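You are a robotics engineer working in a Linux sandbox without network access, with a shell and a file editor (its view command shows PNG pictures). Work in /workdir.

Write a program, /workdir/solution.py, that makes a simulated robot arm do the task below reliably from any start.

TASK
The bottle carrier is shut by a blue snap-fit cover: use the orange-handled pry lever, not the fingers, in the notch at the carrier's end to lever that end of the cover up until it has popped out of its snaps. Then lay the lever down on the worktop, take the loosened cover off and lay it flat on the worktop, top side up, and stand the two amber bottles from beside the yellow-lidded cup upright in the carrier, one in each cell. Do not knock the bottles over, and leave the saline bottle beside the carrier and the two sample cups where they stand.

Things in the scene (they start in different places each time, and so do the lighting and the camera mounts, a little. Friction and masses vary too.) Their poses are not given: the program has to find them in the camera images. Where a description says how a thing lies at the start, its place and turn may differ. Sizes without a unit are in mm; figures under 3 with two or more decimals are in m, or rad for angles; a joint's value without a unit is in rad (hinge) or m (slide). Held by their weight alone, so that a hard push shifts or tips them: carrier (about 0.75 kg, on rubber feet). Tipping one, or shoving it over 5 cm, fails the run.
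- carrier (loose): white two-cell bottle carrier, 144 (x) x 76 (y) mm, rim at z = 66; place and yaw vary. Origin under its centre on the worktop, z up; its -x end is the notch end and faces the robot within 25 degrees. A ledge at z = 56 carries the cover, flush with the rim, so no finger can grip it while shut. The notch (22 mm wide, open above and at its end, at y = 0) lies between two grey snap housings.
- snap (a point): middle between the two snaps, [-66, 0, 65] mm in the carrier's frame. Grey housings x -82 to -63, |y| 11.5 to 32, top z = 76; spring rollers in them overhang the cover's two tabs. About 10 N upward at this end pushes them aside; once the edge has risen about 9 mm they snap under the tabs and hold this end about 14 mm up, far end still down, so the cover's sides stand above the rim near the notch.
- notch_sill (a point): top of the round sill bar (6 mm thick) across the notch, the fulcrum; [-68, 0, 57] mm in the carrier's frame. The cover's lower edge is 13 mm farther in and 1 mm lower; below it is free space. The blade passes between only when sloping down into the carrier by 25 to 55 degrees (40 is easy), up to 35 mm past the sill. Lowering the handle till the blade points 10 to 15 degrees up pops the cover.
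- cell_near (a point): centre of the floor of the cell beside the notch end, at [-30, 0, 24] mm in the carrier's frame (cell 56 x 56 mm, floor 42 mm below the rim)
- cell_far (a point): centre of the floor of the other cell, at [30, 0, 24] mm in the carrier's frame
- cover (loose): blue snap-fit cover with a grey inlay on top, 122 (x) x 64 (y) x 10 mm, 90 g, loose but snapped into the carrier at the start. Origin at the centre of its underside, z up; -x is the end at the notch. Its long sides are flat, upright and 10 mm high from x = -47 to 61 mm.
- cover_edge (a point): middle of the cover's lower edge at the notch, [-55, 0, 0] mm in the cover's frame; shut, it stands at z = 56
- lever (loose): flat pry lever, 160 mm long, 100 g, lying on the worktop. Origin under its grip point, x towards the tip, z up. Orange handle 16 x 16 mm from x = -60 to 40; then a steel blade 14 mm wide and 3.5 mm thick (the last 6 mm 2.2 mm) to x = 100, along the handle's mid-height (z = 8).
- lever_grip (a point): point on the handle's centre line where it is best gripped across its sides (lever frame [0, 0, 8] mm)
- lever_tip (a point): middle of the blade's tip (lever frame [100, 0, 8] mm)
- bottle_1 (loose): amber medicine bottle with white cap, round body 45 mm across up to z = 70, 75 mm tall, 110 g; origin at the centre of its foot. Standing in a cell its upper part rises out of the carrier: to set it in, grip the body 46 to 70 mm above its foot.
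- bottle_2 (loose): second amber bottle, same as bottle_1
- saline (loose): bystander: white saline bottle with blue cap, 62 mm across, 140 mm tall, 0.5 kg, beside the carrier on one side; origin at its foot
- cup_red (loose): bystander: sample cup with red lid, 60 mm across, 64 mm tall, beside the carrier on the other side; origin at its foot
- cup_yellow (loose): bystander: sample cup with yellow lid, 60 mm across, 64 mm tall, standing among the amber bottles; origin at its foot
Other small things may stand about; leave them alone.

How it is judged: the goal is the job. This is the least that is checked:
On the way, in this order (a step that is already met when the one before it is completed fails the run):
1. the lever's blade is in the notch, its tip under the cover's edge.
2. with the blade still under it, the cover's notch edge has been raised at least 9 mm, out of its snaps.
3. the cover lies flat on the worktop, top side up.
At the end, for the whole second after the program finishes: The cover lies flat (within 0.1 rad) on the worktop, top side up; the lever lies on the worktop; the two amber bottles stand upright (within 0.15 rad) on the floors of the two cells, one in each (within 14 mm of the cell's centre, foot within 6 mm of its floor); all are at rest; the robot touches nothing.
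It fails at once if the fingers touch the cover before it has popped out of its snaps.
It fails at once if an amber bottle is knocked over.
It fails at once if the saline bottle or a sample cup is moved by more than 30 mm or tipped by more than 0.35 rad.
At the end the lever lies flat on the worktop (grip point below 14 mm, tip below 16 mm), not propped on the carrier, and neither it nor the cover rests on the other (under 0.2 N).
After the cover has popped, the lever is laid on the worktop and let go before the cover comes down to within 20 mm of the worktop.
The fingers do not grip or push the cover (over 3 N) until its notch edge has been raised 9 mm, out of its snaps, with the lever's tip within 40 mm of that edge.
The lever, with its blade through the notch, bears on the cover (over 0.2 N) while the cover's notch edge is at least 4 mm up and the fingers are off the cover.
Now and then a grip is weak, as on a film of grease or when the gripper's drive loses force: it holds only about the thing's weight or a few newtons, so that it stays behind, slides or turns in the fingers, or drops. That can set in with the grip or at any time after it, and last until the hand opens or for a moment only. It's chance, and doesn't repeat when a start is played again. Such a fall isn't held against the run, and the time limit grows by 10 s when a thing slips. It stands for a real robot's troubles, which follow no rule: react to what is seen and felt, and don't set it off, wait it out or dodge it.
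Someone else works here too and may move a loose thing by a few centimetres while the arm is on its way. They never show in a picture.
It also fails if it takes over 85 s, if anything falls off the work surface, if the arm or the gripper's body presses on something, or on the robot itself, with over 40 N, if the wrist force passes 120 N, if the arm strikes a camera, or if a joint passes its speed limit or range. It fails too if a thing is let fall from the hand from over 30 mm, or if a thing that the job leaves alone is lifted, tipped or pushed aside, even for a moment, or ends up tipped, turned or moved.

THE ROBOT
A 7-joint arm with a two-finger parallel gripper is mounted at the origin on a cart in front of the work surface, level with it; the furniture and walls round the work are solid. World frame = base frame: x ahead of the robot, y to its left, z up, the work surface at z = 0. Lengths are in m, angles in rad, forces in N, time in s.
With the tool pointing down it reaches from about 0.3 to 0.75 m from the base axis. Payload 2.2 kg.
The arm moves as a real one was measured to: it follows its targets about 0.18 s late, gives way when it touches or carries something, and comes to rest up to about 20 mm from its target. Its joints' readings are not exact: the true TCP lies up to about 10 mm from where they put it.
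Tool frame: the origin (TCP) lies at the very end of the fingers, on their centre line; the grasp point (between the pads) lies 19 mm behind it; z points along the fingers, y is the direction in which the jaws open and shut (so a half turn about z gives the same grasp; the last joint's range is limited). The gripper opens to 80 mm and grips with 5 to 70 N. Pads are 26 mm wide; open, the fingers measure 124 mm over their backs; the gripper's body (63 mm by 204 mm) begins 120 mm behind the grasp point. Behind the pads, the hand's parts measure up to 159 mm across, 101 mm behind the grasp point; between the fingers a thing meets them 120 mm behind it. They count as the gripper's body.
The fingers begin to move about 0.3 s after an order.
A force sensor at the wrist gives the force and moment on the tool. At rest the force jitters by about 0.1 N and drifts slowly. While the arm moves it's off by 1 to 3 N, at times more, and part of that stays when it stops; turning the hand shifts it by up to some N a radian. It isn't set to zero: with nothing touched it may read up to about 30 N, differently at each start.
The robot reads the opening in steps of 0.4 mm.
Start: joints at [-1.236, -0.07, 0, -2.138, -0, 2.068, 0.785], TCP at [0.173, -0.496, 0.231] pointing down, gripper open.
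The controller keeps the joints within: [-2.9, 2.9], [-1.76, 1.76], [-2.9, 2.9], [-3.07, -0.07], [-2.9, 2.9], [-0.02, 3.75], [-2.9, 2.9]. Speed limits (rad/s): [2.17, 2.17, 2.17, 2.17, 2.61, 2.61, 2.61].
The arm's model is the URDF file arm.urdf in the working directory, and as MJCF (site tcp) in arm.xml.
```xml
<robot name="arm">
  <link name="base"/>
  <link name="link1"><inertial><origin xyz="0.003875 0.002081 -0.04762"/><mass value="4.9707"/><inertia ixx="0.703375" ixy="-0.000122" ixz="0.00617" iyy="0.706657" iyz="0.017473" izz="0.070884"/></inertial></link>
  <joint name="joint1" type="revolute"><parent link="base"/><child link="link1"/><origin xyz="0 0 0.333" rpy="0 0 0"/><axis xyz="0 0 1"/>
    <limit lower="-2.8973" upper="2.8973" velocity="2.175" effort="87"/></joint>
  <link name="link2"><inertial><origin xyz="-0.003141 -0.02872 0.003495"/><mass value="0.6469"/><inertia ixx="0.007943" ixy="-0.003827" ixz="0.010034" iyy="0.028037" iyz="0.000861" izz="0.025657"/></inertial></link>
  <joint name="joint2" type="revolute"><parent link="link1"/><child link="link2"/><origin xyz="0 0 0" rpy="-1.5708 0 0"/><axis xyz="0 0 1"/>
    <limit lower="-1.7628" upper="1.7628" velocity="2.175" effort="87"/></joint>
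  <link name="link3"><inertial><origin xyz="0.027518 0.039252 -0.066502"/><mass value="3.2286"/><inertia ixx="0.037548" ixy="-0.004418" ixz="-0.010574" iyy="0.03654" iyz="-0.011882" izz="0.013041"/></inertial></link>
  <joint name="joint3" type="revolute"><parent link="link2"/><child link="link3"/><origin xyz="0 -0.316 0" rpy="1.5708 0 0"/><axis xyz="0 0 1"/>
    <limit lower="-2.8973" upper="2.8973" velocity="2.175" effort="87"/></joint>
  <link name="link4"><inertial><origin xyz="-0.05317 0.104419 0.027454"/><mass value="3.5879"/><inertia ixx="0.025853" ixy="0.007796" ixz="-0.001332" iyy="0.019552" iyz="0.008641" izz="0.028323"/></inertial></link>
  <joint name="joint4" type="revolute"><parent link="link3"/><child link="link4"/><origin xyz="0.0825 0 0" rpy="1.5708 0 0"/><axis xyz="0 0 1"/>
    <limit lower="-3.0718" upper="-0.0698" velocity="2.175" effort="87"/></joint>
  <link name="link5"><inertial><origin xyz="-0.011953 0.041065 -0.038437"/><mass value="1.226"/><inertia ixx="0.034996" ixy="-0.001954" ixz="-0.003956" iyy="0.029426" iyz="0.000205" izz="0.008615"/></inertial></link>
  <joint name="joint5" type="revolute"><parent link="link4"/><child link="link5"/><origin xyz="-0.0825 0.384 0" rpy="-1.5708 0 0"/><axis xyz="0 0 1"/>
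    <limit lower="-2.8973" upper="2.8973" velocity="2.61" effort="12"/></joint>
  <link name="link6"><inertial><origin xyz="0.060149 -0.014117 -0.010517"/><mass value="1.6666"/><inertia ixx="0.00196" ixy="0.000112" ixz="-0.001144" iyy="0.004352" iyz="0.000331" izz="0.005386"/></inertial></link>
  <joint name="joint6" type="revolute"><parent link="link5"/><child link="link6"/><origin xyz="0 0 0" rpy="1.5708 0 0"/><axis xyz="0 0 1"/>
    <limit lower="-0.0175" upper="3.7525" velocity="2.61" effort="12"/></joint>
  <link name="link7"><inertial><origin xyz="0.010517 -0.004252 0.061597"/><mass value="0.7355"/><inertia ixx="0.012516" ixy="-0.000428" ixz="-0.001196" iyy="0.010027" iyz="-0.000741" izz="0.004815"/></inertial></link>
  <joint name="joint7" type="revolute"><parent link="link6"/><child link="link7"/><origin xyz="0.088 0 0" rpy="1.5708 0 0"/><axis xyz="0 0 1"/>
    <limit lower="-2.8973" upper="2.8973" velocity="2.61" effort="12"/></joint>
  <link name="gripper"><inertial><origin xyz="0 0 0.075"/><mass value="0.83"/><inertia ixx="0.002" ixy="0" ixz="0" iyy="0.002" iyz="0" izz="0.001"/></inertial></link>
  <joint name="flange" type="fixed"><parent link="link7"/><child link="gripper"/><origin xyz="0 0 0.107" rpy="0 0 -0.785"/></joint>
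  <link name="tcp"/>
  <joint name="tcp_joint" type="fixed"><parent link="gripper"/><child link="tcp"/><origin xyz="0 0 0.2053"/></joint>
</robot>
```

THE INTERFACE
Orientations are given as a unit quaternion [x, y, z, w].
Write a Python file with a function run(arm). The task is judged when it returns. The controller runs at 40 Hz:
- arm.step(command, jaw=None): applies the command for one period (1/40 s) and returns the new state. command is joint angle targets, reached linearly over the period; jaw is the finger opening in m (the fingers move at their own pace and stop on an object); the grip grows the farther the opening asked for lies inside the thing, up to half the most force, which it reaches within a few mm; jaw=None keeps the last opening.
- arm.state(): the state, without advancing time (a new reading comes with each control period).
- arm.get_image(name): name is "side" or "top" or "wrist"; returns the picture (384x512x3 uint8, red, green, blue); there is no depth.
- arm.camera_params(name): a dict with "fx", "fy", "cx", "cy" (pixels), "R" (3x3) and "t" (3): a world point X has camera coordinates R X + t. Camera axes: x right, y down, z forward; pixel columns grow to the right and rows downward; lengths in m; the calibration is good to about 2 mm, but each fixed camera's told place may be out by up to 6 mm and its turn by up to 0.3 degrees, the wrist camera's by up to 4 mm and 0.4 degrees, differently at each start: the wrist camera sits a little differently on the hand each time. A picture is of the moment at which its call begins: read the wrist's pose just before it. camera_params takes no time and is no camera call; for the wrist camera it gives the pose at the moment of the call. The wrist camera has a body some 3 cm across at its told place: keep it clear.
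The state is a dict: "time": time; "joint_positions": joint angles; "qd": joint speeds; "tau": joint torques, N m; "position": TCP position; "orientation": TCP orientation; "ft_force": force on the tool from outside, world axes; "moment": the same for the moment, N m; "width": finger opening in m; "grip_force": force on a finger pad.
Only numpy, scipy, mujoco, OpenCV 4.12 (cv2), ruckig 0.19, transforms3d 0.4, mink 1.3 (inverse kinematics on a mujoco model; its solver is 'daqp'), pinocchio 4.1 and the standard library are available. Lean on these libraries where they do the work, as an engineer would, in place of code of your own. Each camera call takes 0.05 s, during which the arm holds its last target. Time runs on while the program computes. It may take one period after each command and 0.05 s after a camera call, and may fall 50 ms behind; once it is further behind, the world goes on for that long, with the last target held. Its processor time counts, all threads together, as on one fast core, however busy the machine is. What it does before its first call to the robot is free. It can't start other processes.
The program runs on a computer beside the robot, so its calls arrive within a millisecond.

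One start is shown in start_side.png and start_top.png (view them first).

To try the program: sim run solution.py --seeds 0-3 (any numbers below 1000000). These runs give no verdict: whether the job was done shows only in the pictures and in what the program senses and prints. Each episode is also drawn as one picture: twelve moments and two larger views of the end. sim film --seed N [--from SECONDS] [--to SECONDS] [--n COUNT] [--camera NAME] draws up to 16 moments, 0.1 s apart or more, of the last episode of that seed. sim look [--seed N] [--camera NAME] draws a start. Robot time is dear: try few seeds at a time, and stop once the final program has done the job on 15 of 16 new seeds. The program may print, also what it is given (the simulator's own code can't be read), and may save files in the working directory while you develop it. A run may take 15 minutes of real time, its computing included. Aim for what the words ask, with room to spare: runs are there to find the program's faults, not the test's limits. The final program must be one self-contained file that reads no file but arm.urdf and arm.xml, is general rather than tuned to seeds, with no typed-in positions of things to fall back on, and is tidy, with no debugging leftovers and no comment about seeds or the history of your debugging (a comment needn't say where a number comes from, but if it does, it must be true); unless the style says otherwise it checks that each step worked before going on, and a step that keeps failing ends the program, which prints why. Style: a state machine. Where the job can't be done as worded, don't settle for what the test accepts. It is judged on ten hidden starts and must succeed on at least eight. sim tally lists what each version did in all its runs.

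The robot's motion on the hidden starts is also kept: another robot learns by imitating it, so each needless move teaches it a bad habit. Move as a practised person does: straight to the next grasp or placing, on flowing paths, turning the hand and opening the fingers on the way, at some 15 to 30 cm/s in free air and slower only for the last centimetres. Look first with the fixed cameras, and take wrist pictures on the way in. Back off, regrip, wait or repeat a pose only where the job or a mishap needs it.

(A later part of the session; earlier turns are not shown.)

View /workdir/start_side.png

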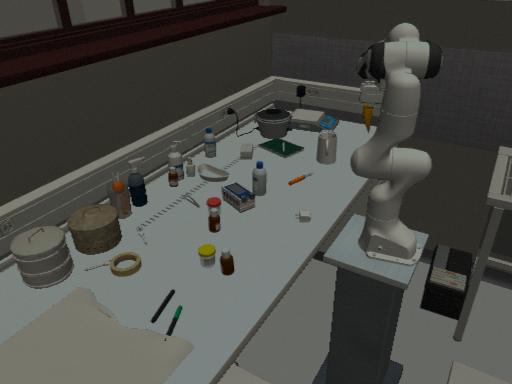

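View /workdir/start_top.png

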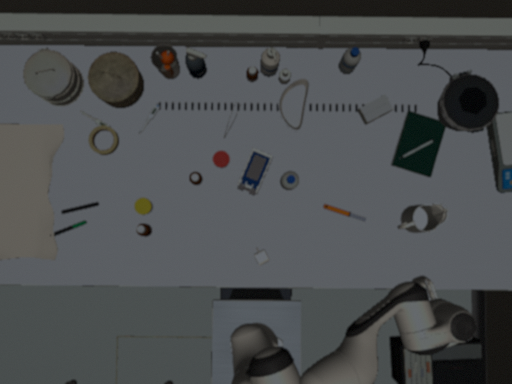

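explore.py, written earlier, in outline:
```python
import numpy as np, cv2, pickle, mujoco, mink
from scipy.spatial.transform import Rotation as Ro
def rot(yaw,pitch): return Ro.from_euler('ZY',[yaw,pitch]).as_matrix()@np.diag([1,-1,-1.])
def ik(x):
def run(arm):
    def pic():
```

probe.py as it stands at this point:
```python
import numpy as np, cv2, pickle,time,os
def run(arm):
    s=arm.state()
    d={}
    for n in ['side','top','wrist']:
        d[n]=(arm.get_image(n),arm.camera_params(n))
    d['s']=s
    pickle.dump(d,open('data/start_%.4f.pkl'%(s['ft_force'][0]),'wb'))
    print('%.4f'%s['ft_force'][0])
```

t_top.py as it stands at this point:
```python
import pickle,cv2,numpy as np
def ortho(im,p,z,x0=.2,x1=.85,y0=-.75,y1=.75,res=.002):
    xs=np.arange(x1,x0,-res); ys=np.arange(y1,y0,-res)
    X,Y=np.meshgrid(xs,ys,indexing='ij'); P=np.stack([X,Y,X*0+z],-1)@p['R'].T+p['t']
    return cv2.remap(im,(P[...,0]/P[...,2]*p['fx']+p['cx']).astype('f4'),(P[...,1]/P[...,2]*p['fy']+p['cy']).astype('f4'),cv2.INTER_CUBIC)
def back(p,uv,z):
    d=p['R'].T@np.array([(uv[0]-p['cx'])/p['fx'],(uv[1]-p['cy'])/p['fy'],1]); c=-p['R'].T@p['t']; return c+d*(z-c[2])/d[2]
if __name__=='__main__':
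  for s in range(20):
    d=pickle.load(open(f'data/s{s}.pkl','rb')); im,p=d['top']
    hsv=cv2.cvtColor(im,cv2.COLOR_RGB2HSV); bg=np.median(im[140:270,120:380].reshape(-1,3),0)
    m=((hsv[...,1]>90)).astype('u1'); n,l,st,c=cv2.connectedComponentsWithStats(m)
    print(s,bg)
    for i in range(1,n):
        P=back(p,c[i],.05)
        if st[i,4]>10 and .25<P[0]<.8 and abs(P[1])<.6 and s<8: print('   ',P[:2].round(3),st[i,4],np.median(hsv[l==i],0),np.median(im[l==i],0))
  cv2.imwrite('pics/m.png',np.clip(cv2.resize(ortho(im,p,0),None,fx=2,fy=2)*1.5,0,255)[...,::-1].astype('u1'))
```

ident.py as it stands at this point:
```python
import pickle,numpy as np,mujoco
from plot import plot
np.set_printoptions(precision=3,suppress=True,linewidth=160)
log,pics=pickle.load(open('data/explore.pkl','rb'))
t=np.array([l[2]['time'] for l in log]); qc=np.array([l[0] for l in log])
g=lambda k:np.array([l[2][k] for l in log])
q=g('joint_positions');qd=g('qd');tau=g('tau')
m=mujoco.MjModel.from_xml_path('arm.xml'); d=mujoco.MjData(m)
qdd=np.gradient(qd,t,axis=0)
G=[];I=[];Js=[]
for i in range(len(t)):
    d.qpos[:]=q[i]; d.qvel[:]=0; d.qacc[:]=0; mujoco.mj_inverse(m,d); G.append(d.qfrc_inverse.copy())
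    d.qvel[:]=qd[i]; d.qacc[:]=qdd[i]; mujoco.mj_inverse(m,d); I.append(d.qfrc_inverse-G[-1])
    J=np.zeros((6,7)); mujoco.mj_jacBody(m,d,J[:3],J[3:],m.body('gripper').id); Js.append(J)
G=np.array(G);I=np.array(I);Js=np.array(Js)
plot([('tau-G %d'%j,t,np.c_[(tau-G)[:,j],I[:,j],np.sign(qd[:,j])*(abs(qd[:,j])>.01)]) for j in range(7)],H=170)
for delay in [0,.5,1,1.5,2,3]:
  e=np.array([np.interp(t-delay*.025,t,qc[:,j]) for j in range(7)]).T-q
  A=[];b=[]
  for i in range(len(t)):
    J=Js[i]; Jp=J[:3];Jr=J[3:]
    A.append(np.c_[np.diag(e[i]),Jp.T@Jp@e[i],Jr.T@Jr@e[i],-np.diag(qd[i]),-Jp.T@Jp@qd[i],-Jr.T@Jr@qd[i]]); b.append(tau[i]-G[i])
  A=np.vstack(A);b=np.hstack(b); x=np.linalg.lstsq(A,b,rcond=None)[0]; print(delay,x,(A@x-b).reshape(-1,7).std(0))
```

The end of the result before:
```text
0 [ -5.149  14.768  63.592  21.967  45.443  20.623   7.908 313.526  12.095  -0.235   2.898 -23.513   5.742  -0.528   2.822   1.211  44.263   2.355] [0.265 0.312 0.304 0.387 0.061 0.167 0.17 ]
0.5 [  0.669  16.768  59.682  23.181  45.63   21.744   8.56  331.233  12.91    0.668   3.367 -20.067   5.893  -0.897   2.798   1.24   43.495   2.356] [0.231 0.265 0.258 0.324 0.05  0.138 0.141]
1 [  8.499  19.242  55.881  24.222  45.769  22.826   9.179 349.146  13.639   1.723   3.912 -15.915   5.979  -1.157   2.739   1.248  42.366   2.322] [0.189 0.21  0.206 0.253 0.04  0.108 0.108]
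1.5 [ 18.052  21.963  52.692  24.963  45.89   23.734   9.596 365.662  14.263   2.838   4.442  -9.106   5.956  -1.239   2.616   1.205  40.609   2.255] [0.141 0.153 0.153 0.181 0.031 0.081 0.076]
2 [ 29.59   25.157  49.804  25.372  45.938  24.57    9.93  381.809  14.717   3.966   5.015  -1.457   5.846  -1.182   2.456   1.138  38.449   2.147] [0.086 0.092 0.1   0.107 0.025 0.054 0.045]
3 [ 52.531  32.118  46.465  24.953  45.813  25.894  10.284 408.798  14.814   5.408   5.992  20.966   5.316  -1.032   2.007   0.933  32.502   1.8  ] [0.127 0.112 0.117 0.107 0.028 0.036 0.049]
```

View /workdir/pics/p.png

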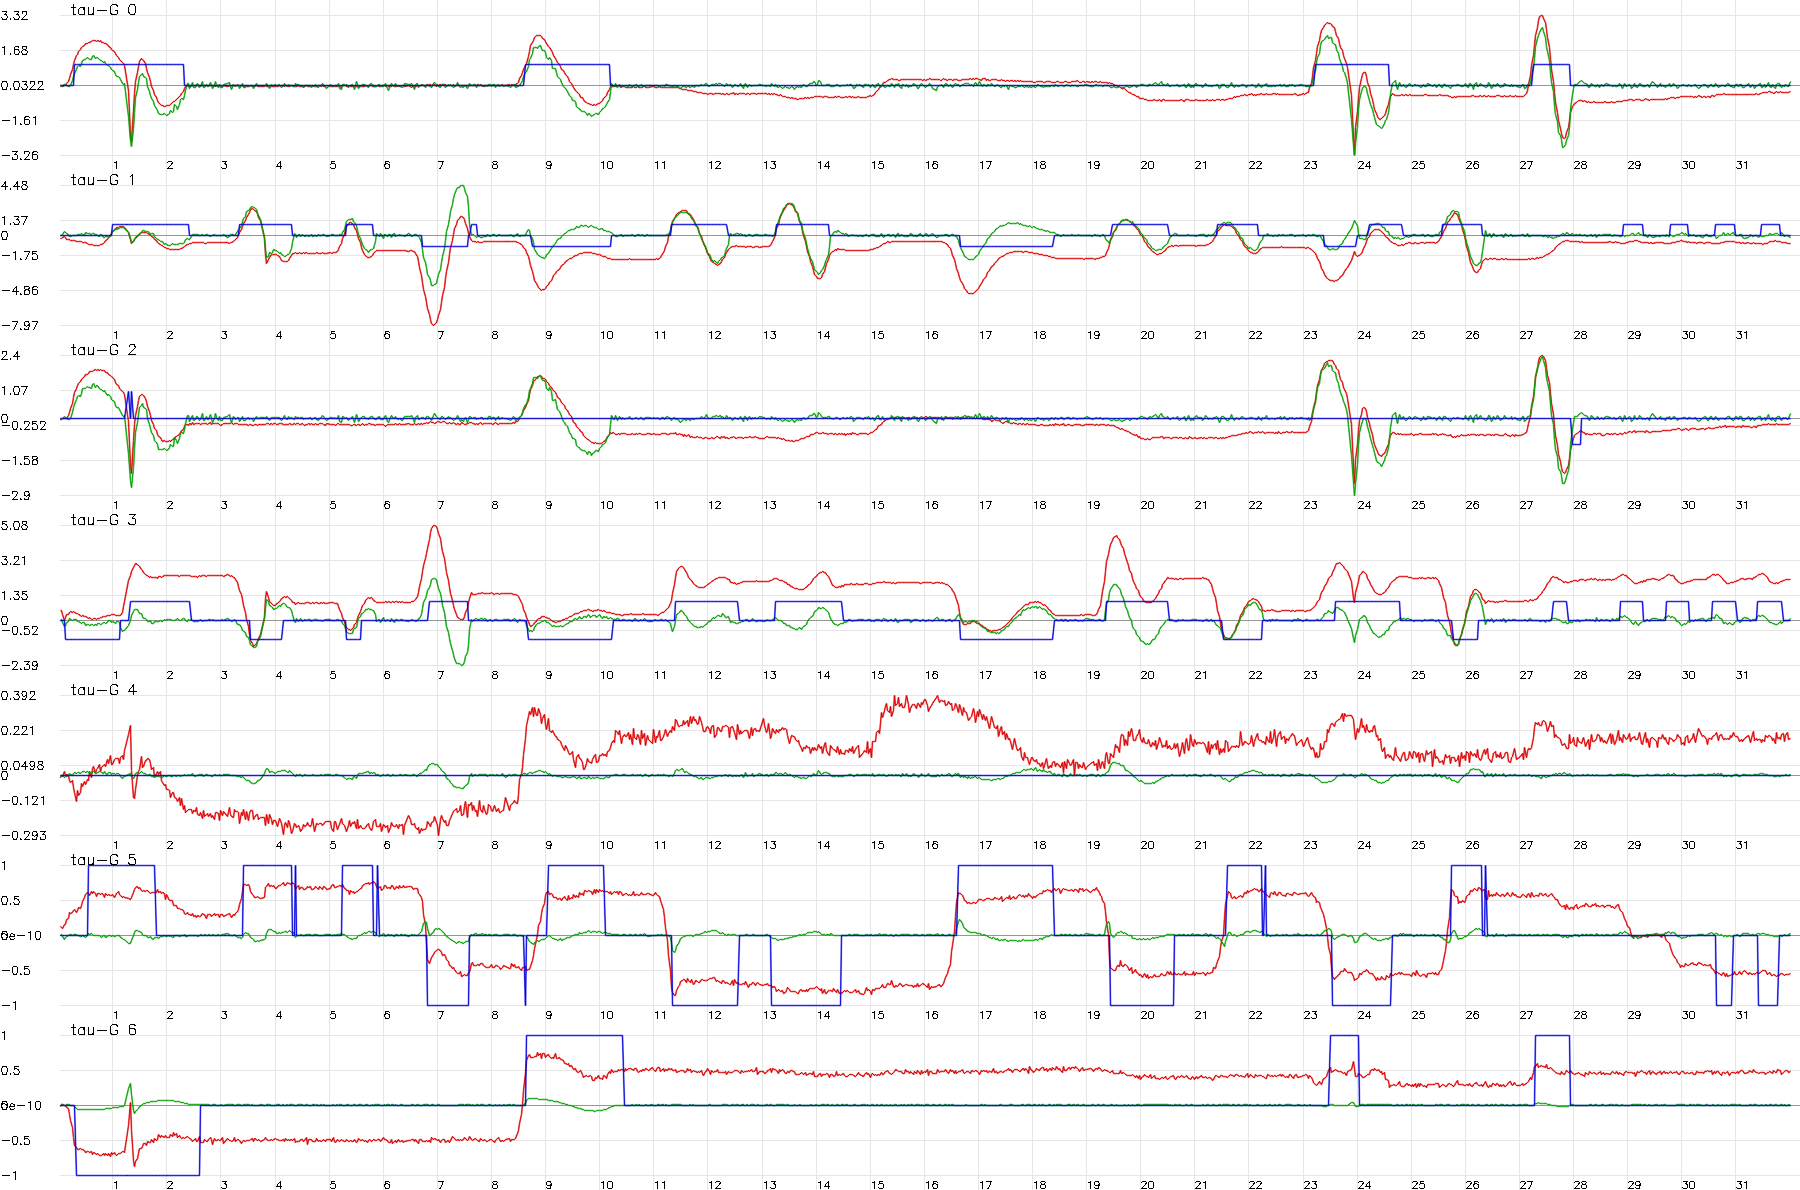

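```bash
cd /workdir; cat >> ident.py <<'E'
print('----')
Kq=np.diag([40,30,50,25,35,25,10.]);Dq=np.diag([4,6,5,5,3,2,1.]);Kx=np.diag([400,400,400,15,15,15.]);Dx=np.diag([37,37,37,2,2,2.])
for delay in [2.2,2.4,2.5,2.6,2.8]:
  e=np.array([np.interp(t-delay*.025,t,qc[:,j]) for j in range(7)]).T-q
  p=np.array([(Kq+J.T@Kx@J)@e[i]-(Dq+J.T@Dx@J)@qd[i] for i,J in enumerate(Js)])
  print(delay,(p-tau+G).std(0),(p-tau+G).mean(0))
R=tau-G-I
for j in [0,1,3,5,6]:
    k=abs(qd[:,j])>.03
    A=np.c_[np.sign(qd[k,j]),qd[k,j],np.ones(k.sum()),G[k,j],np.sign(qd[k,j])*abs(G[k,j])]
    for cols in ([0,1,2],[0,1,3],[0,1,3,4]):
        x=np.linalg.lstsq(A[:,cols],R[k,j],rcond=None)[0]; print(j,cols,x,(A[:,cols]@x-R[k,j]).std())
E
python ident.py | sed -n '/----/,$p'
```

```text
----
2.2 [0.269 0.11  0.165 0.229 0.039 0.102 0.096] [ 0.099 -0.077  0.026 -0.016 -0.011  0.015 -0.008]
2.4 [0.152 0.073 0.088 0.174 0.031 0.076 0.049] [ 0.049 -0.079 -0.012 -0.019 -0.011  0.014 -0.005]
2.5 [0.104 0.092 0.074 0.155 0.03  0.065 0.034] [ 0.024 -0.08  -0.031 -0.02  -0.011  0.013 -0.003]
2.6 [0.083 0.126 0.09  0.144 0.031 0.056 0.036] [-0.001 -0.081 -0.05  -0.021 -0.011  0.013 -0.001]
2.8 [0.154 0.209 0.168 0.153 0.039 0.05  0.077] [-0.051 -0.083 -0.088 -0.024 -0.012  0.011  0.002]
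0 [0, 1, 2] [0.216 0.478 0.216] 0.16112093116300905
0 [0, 1, 3] [0.433 0.478 0.   ] 0.16112093116300905
0 [0, 1, 3, 4] [0.433 0.478 0.    0.   ] 0.16112093116300905
1 [0, 1, 2] [ 1.139  0.346 -1.479] 0.2586836491607709
1 [0, 1, 3] [1.26  0.094 0.048] 0.1894508428084701
1 [0, 1, 3, 4] [1.047 0.109 0.048 0.007] 0.18388364260564227
3 [0, 1, 2] [1.023 0.048 1.238] 0.1871405983064082
3 [0, 1, 3] [1.028 0.027 0.058] 0.18285272537036099
3 [0, 1, 3, 4] [ 1.042  0.026  0.058 -0.001] 0.18285184379229033
5 [0, 1, 2] [ 0.621 -0.096  0.001] 0.1061175996578096
5 [0, 1, 3] [ 0.617 -0.09   0.011] 0.10131874047563981
5 [0, 1, 3, 4] [ 0.783 -0.111  0.013 -0.077] 0.09096586449510098
6 [0, 1, 2] [ 0.511  0.053 -0.022] 0.06257964572421268
6 [0, 1, 3] [  0.52    0.04  -27.382] 0.057997311555492315
6 [0, 1, 3, 4] [  0.541   0.042 -39.752 -38.648] 0.05740560051088396
```

```bash
cd /workdir; cat > t_ik.py <<'E'
from explore import *
import time
np.set_printoptions(precision=2,suppress=True)
pt.set_cost(np.array([0,0,1,0,0,0,0])+1e-4)
for P in ([.45,-.3,0],[.4,-.22,0],[.58,-.4,0]):
  for q3 in (-1,-.5,0,.5,1):
    cfg.update(np.array([-.5,.3,0,-2,0,2.3,.785])); pt.set_target(np.array([0,0,q3,-2,0,2,.785]))
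    t=time.time()
    for i in range(30): q=ik(np.r_[P,np.arctan2(P[1],P[0]),0])
    print(P,q3,q,(time.time()-t)/30)
E
python t_ik.py; sim run probe.py --seeds 20-59 > probe.log; python - <<'E'
import re,os,pickle,cv2,numpy as np
from t_top import *
t=open('probe.log').read()
for s,f in re.findall(r'seed (\d+):.*?printed:\s+(\S+)',t,re.S):
    os.rename(f'data/start_{f}.pkl',f'data/s{s}.pkl')
ims=[]
for s in range(20,60):
    d=pickle.load(open(f'data/s{s}.pkl','rb'))
    im=ortho(*d['top'],0,x1=.8,y0=-.68,y1=.58,res=.0032)
    im=np.clip(im*1.5,0,255).astype('u1')
    cv2.putText(im,str(s),(5,20),0,.7,(255,255,0),2); ims.append(im)
cv2.imwrite('pics/m.png',np.vstack([np.hstack(ims[i:i+5]) for i in range(0,40,5)])[...,::-1])
E
```

View /workdir/pics/m.png

```text
[0.45, -0.3, 0] -1 [ 0.43  0.66 -1.   -2.2   0.85  2.39  0.22] 0.00032613277435302737
[0.45, -0.3, 0] -0.5 [-0.07  0.41 -0.5  -2.24  0.36  2.57  0.53] 0.0002874294916788737
[0.45, -0.3, 0] 0 [-0.59  0.35 -0.   -2.26 -0.    2.61  0.79] 0.0002908150355021159
[0.45, -0.3, 0] 0.5 [-1.11  0.41  0.5  -2.24 -0.36  2.57  1.04] 0.00028745333353678387
[0.45, -0.3, 0] 1 [-1.61  0.66  1.   -2.2  -0.85  2.39  1.35] 0.000284274419148763
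[0.4, -0.22, 0] -1 [ 0.59  0.36 -1.   -2.51  0.64  2.62  0.33] 0.0002876996994018555
[0.4, -0.22, 0] -0.5 [ 0.03  0.21 -0.5  -2.54  0.24  2.71  0.62] 0.0002872149149576823
[0.4, -0.22, 0] 0 [-0.5   0.18 -0.   -2.55 -0.    2.72  0.79] 0.0002835988998413086
[0.4, -0.22, 0] 0.5 [-1.04  0.21  0.5  -2.54 -0.24  2.71  0.95] 0.0002846717834472656
[0.4, -0.22, 0] 1 [-1.59  0.36  1.   -2.51 -0.64  2.62  1.24] 0.00028680960337320964
[0.58, -0.4, 0] -1 [ 0.12  1.09 -1.   -1.49  0.98  2.03  0.31] 0.00028644402821858725
[0.58, -0.4, 0] -0.5 [-0.2   0.83 -0.5  -1.53  0.47  2.24  0.53] 0.00028037230173746746
[0.58, -0.4, 0] 0 [-0.6   0.75 -0.   -1.55 -0.    2.3   0.79] 0.0002822081247965495
[0.58, -0.4, 0] 0.5 [-1.01  0.83  0.5  -1.53 -0.47  2.24  1.04] 0.000280459721883138
[0.58, -0.4, 0] 1 [-1.33  1.09  1.   -1.49 -0.98  2.03  1.26] 0.00028159618377685545
```

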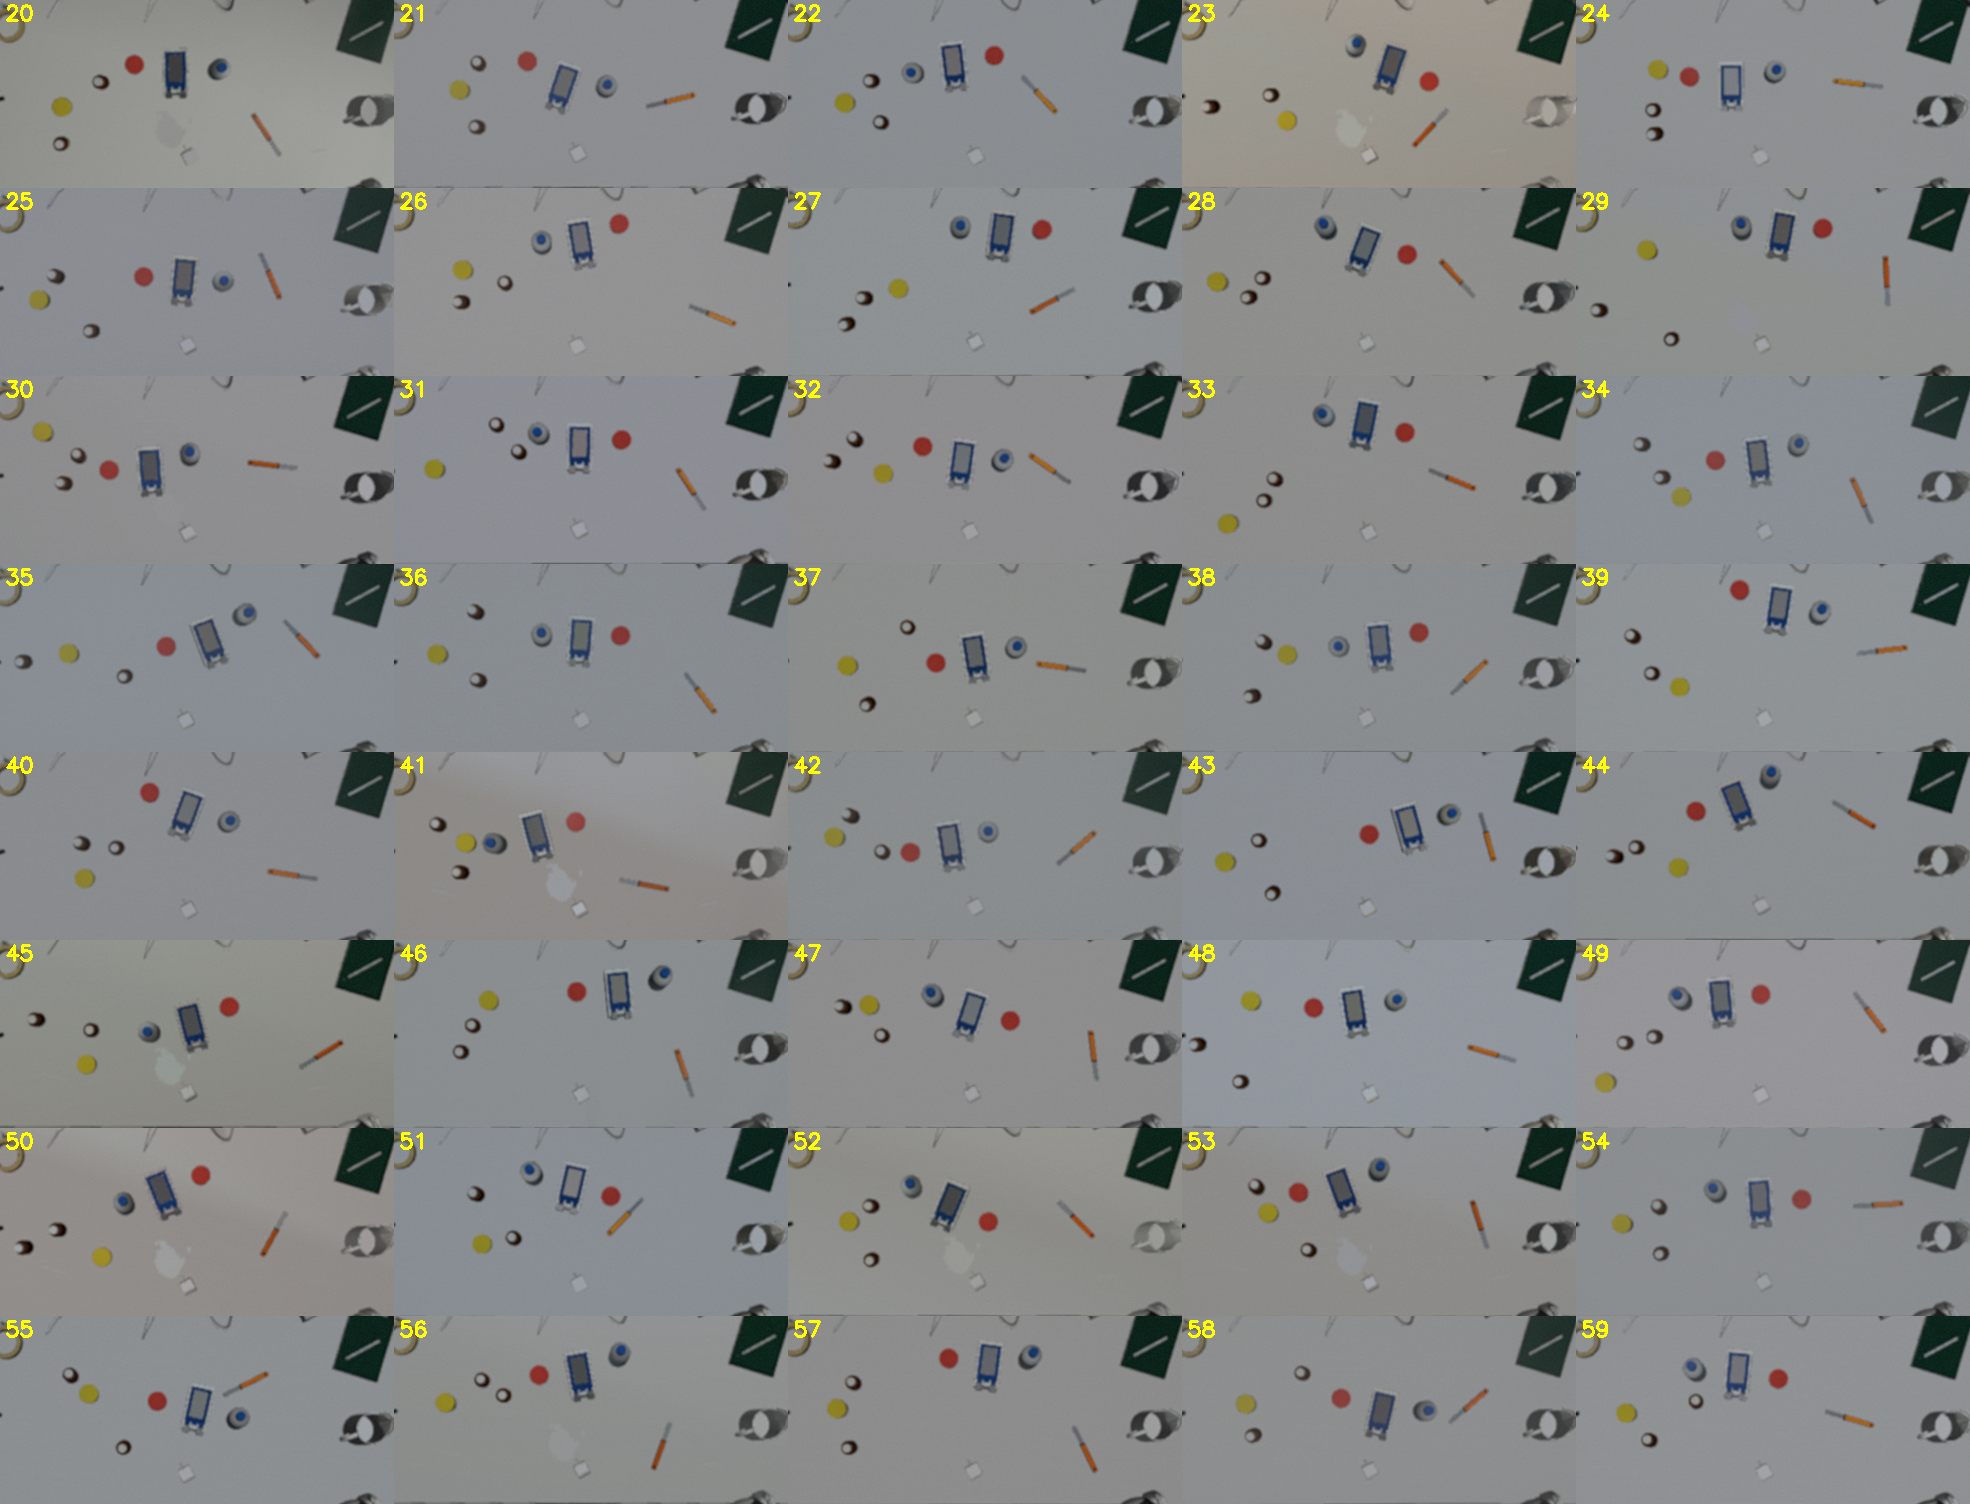

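```bash
cd /workdir; python - <<'E'
import pickle,cv2,numpy as np
log,pics=pickle.load(open('data/explore.pkl','rb'))
def z(im,x0,y0,w=100,h=100,f=6):
    o=np.clip(cv2.resize(im[y0:y0+h,x0:x0+w],None,fx=f,fy=f,interpolation=cv2.INTER_CUBIC)*1.5,0,255).astype('u1')
    for k in range(0,w,10):
        cv2.putText(o,str(x0+k),(k*f,10),0,.35,(255,0,0)); cv2.putText(o,str(y0+k),(0,k*f+8),0,.35,(255,0,0))
        for j in range(0,h,10): cv2.circle(o,(k*f+f//2,j*f+f//2),1,(255,0,0),-1)
    return o
s=pickle.load(open('data/s3.pkl','rb'))
cv2.imwrite('pics/m.png',np.vstack([np.hstack([z(pics[11][0],240,280),z(pics[8][0],250,170),z(s['side'][0],280,190,50,50,12)]),np.hstack([z(pics[4][0],200,40),z(pics[4][0],200,120),z(pics[4][0],210,200)]),np.hstack([z(s['side'][0],290,120,60,60,10),z(s['side'][0],200,200,60,60,10),z(s['side'][0],230,140,60,60,10)])])[...,::-1])
E
```

View /workdir/pics/m.png

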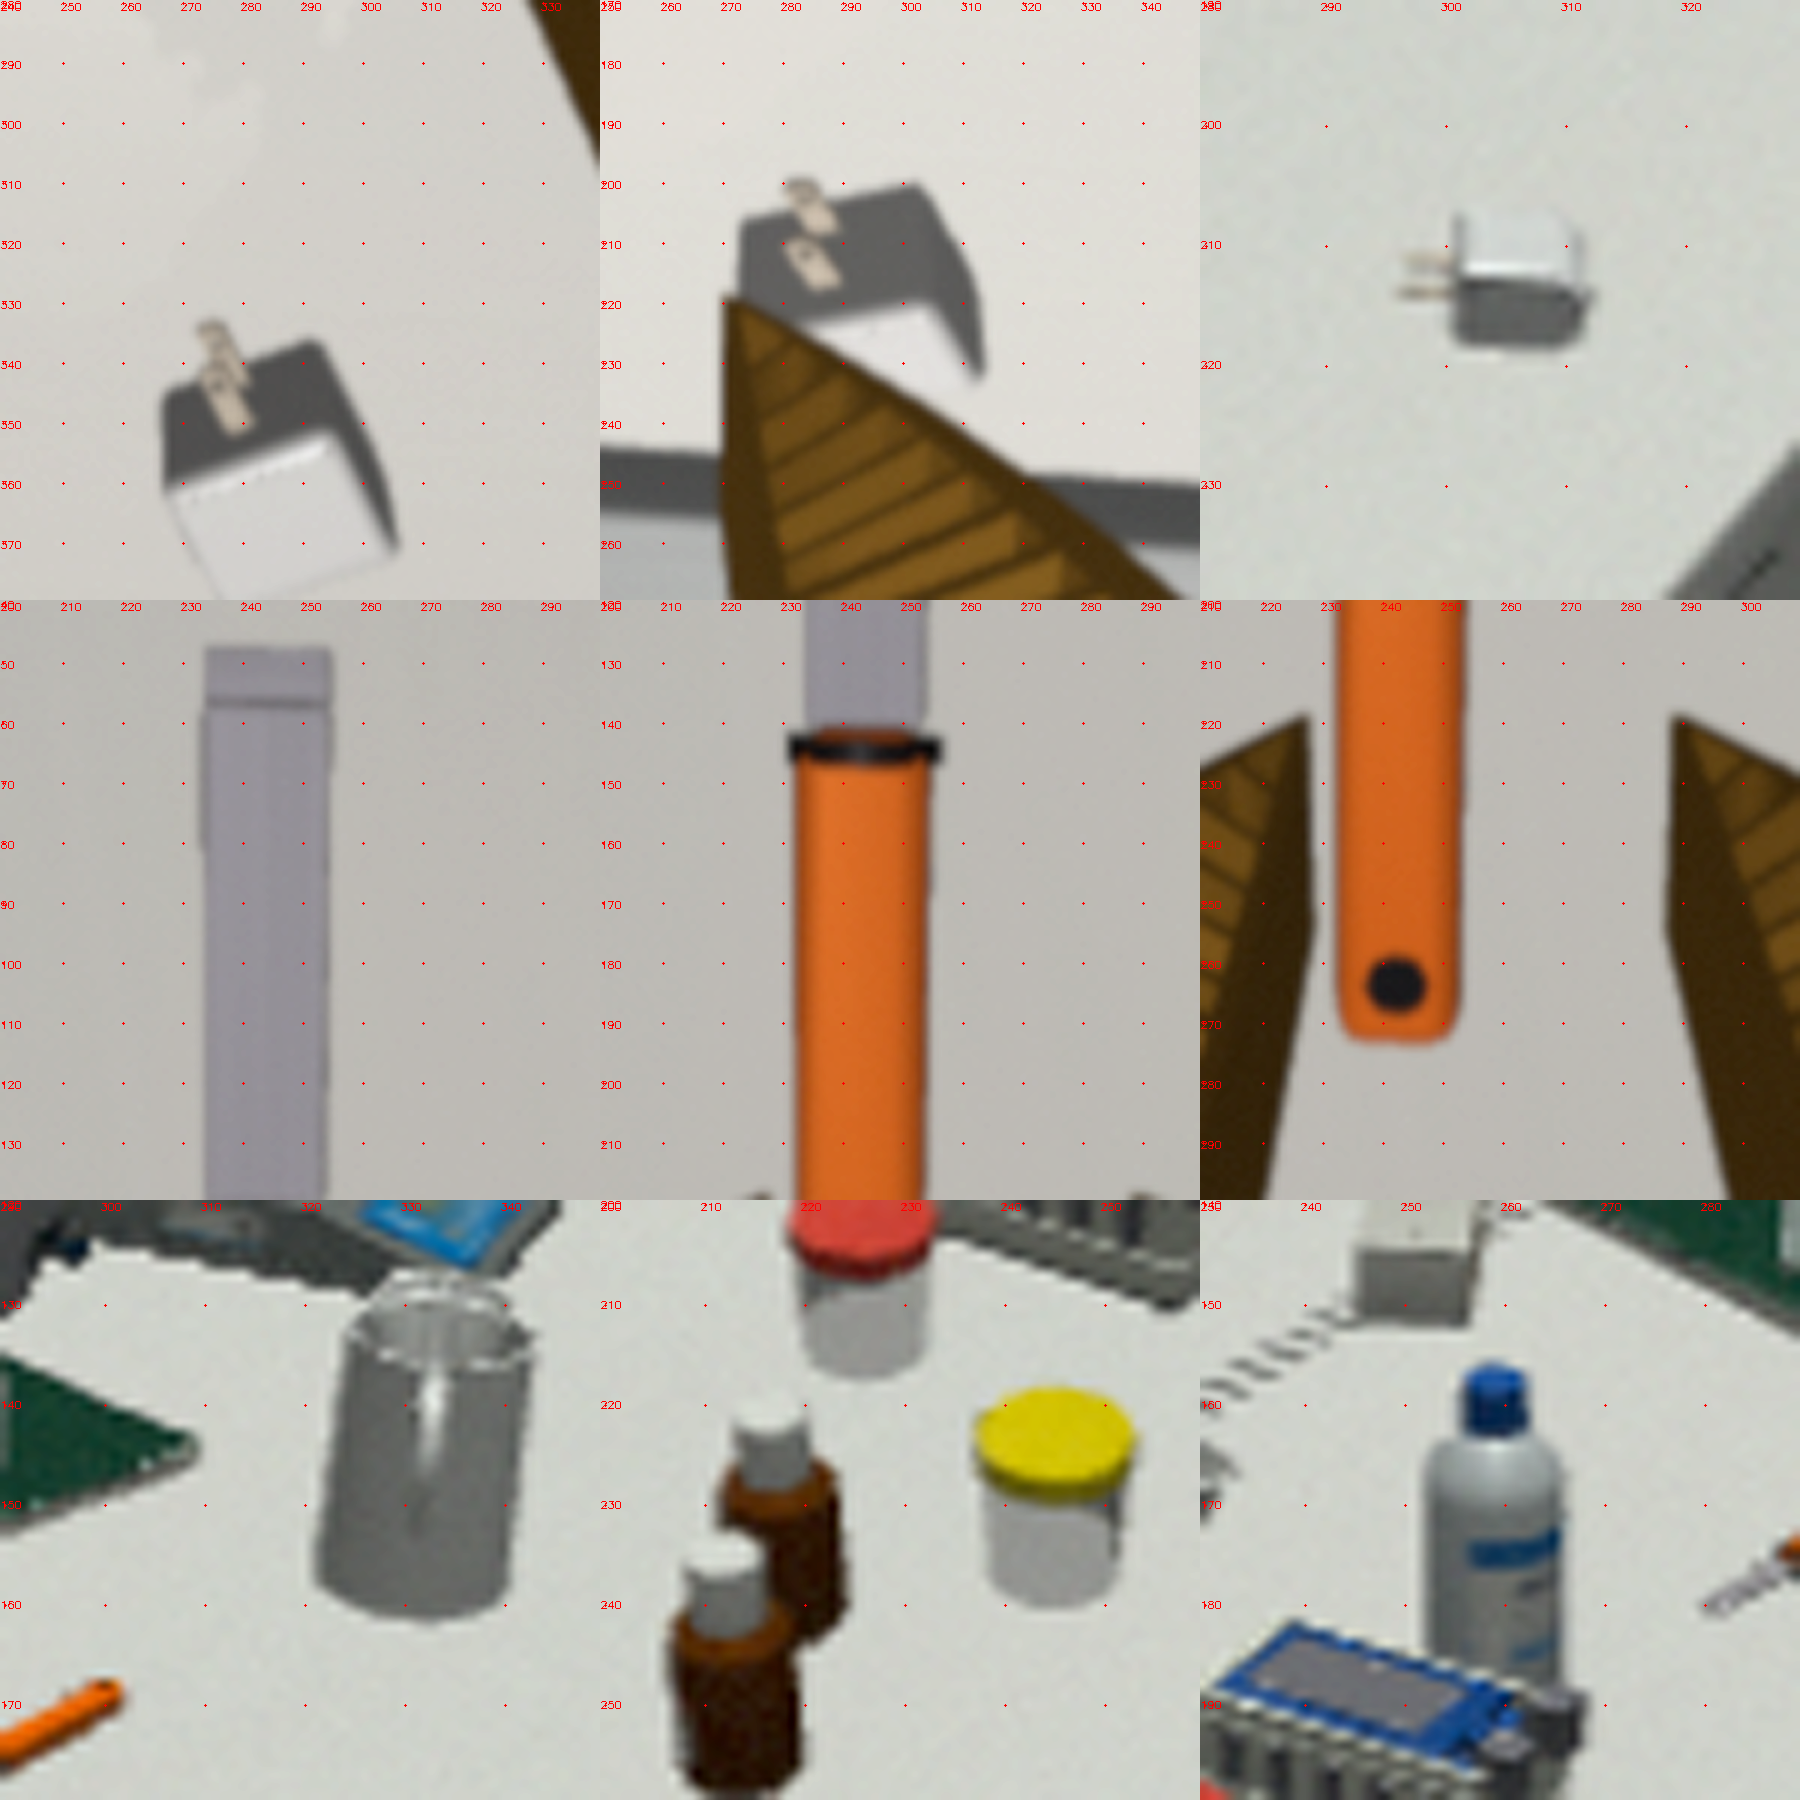

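```bash
cd /workdir; cat > t_meas.py <<'E'
import pickle,cv2,numpy as np
from t_top import *
from scipy.spatial.transform import Rotation as Ro
np.set_printoptions(precision=4,suppress=True)
log,pics=pickle.load(open('data/explore.pkl','rb')); s=pickle.load(open('data/s3.pkl','rb'))
def ray(p,uv):
    d=p['R'].T@np.array([(uv[0]-p['cx'])/p['fx'],(uv[1]-p['cy'])/p['fy'],1]); return -p['R'].T@p['t'],d/np.linalg.norm(d)
def tri(*obs):
    A=0;b=0
    for p,uv in obs:
        c,d=ray(p,uv); M=np.eye(3)-np.outer(d,d); A=A+M; b=b+M@c
    return np.linalg.solve(A,b)
def height(p,foot,top):
    F=back(p,foot,0); c,d=ray(p,top); k=((F-c)[:2]@d[:2])/(d[:2]@d[:2]); return F,c+k*d
print('charger',height(pics[11][1],(292,336),(294,351.5)),height(pics[8][1],(302,200),(304,220)),height(s['side'][1],(305,218.5),(305,212.5)))
S=s['side'][1]
print('bottle shoulder',height(S,(213,259.5),(212.5,245.3)),'jug',height(S,(331,161.5),(334,136.5)),'cup',height(S,(245,240.3),(245,228)))
print('cap',tri((pics[15][1],(110+(1366-800)/4-.5,100+(1175-800)/4-.5)),(S,(216.5,220.5))), tri((pics[15][1],(110+(926-800)/4-.5,100+(1154-800)/4-.5)),(S,(211.8,234.5))))
print('saline',tri((pics[11][1],(1994-1536,957-768)),(S,(258.5,157.3))))
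def c12(x,y): return (160+x/4-.5,75+y/4-.5)
def c10(x,y): return (160+x/4-.5,(y-800)/4-.5)
def c8(x,y): return (170+(x-800)/4-.5,y/4-.5)
print('inlay near L',tri((pics[12][1],c12(299,557)),(pics[10][1],c10(283,1156)),(pics[8][1],c8(1064,361))))
print('inlay near R',tri((pics[12][1],c12(521,559)),(pics[10][1],c10(505,1156)),(pics[8][1],c8(1393,369))))
print('plate near L',tri((pics[12][1],c12(254,624)),(pics[10][1],c10(238,1236)),(pics[8][1],c8(1003,445))))
for z in (.066,.07):
  print(z)
  for n,xy in dict(inL=(299,557),inR=(521,559),inFL=(290,120),inFR=(534,120),plL=(254,624),plR=(565,627),plFL=(238,77),plFR=(591,77),rimFL=(204,8),rimFR=(626,9)).items(): print(n,back(pics[12][1],c12(*xy),z))
for i in (2,3,4): print(pics[i][2]['position'])
for n,uv in dict(tip=(243.3,47.3),collar=(243.2,144.3),hole=(242.2,263.5),end=(242,273)).items(): print(n,back(pics[4][1],uv,.008),back(pics[4][1],uv,.016))
for i in (4,):
    p=pics[i][1]; st=pics[i][2]; R=Ro.from_quat(st['orientation']).as_matrix(); pt=dict(p,R=p['R']@R,t=p['R']@st['position']+p['t'])
    for uv in [(227.5,218),(288,218),(228.5,254),(287,254)]: print(back(pt,uv,0),st['width'])
    print(pt)
E
python t_meas.py
```

```text
charger (array([ 0.3334, -0.0328,  0.    ]), array([ 0.3332, -0.0321,  0.0283])) (array([ 0.3329, -0.0358,  0.    ]), array([ 0.333 , -0.0358,  0.0283])) (array([ 0.3027, -0.0091,  0.    ]), array([ 0.3049, -0.0081,  0.029 ]))
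bottle shoulder (array([0.4508, 0.4035, 0.    ]), array([0.4507, 0.4035, 0.0629])) jug (array([ 0.431 , -0.5436,  0.    ]), array([ 0.4322, -0.5432,  0.1383])) cup (array([0.4208, 0.2489, 0.    ]), array([0.4213, 0.2493, 0.0566]))
cap [0.5048 0.3128 0.0922] [0.4673 0.3874 0.0916]
saline [ 0.5891 -0.0986  0.1575]
inlay near L [0.5286 0.049  0.0661]
inlay near R [0.5319 0.0049 0.0681]
plate near L [0.5125 0.0577 0.0642]
0.066
inL [0.5283 0.0493 0.066 ]
inR [0.531  0.0044 0.066 ]
inFL [0.6125 0.0549 0.066 ]
inFR [0.6155 0.0106 0.066 ]
plL [0.5131 0.0578 0.066 ]
plR [ 0.5168 -0.0061  0.066 ]
plFL [0.6193 0.0646 0.066 ]
plFR [0.6236 0.0011 0.066 ]
rimFL [0.6304 0.071  0.066 ]
rimFR [ 0.6353 -0.0038  0.066 ]
0.07
inL [0.5298 0.049  0.07  ]
inR [0.5323 0.005  0.07  ]
inFL [0.6124 0.0546 0.07  ]
inFR [0.6154 0.011  0.07  ]
plL [0.5148 0.0574 0.07  ]
plR [ 0.5184 -0.0053  0.07  ]
plFL [0.6191 0.0641 0.07  ]
plFR [0.6233 0.0017 0.07  ]
rimFL [0.6301 0.0704 0.07  ]
rimFR [ 0.6349 -0.0031  0.07  ]
[ 0.5085 -0.3016  0.1227]
[ 0.5089 -0.3017  0.0554]
[ 0.5083 -0.3013  0.031 ]
tip [ 0.515  -0.1793  0.008 ] [ 0.5152 -0.181   0.016 ]
collar [ 0.5056 -0.2405  0.008 ] [ 0.5061 -0.2399  0.016 ]
hole [ 0.491  -0.3315  0.008 ] [ 0.4921 -0.3273  0.016 ]
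end [ 0.4896 -0.3396  0.008 ] [ 0.4907 -0.3352  0.016 ]
[ 0.0134 -0.0209  0.    ] 0.040128
[0.0135 0.0194 0.    ] 0.040128
[-0.0128 -0.0208  0.    ] 0.040128
[-0.0128  0.0194  0.    ] 0.040128
{'fx': 293.7572223434019, 'fy': 293.7572223434019, 'cx': 255.46588376981754, 'cy': 196.13507133767015, 'R': array([[ 0.0004,  1.    , -0.    ],
       [-0.9641,  0.0003, -0.2654],
       [-0.2654,  0.0001,  0.9641]]), 't': array([0.0023, 0.0275, 0.1989])}
```

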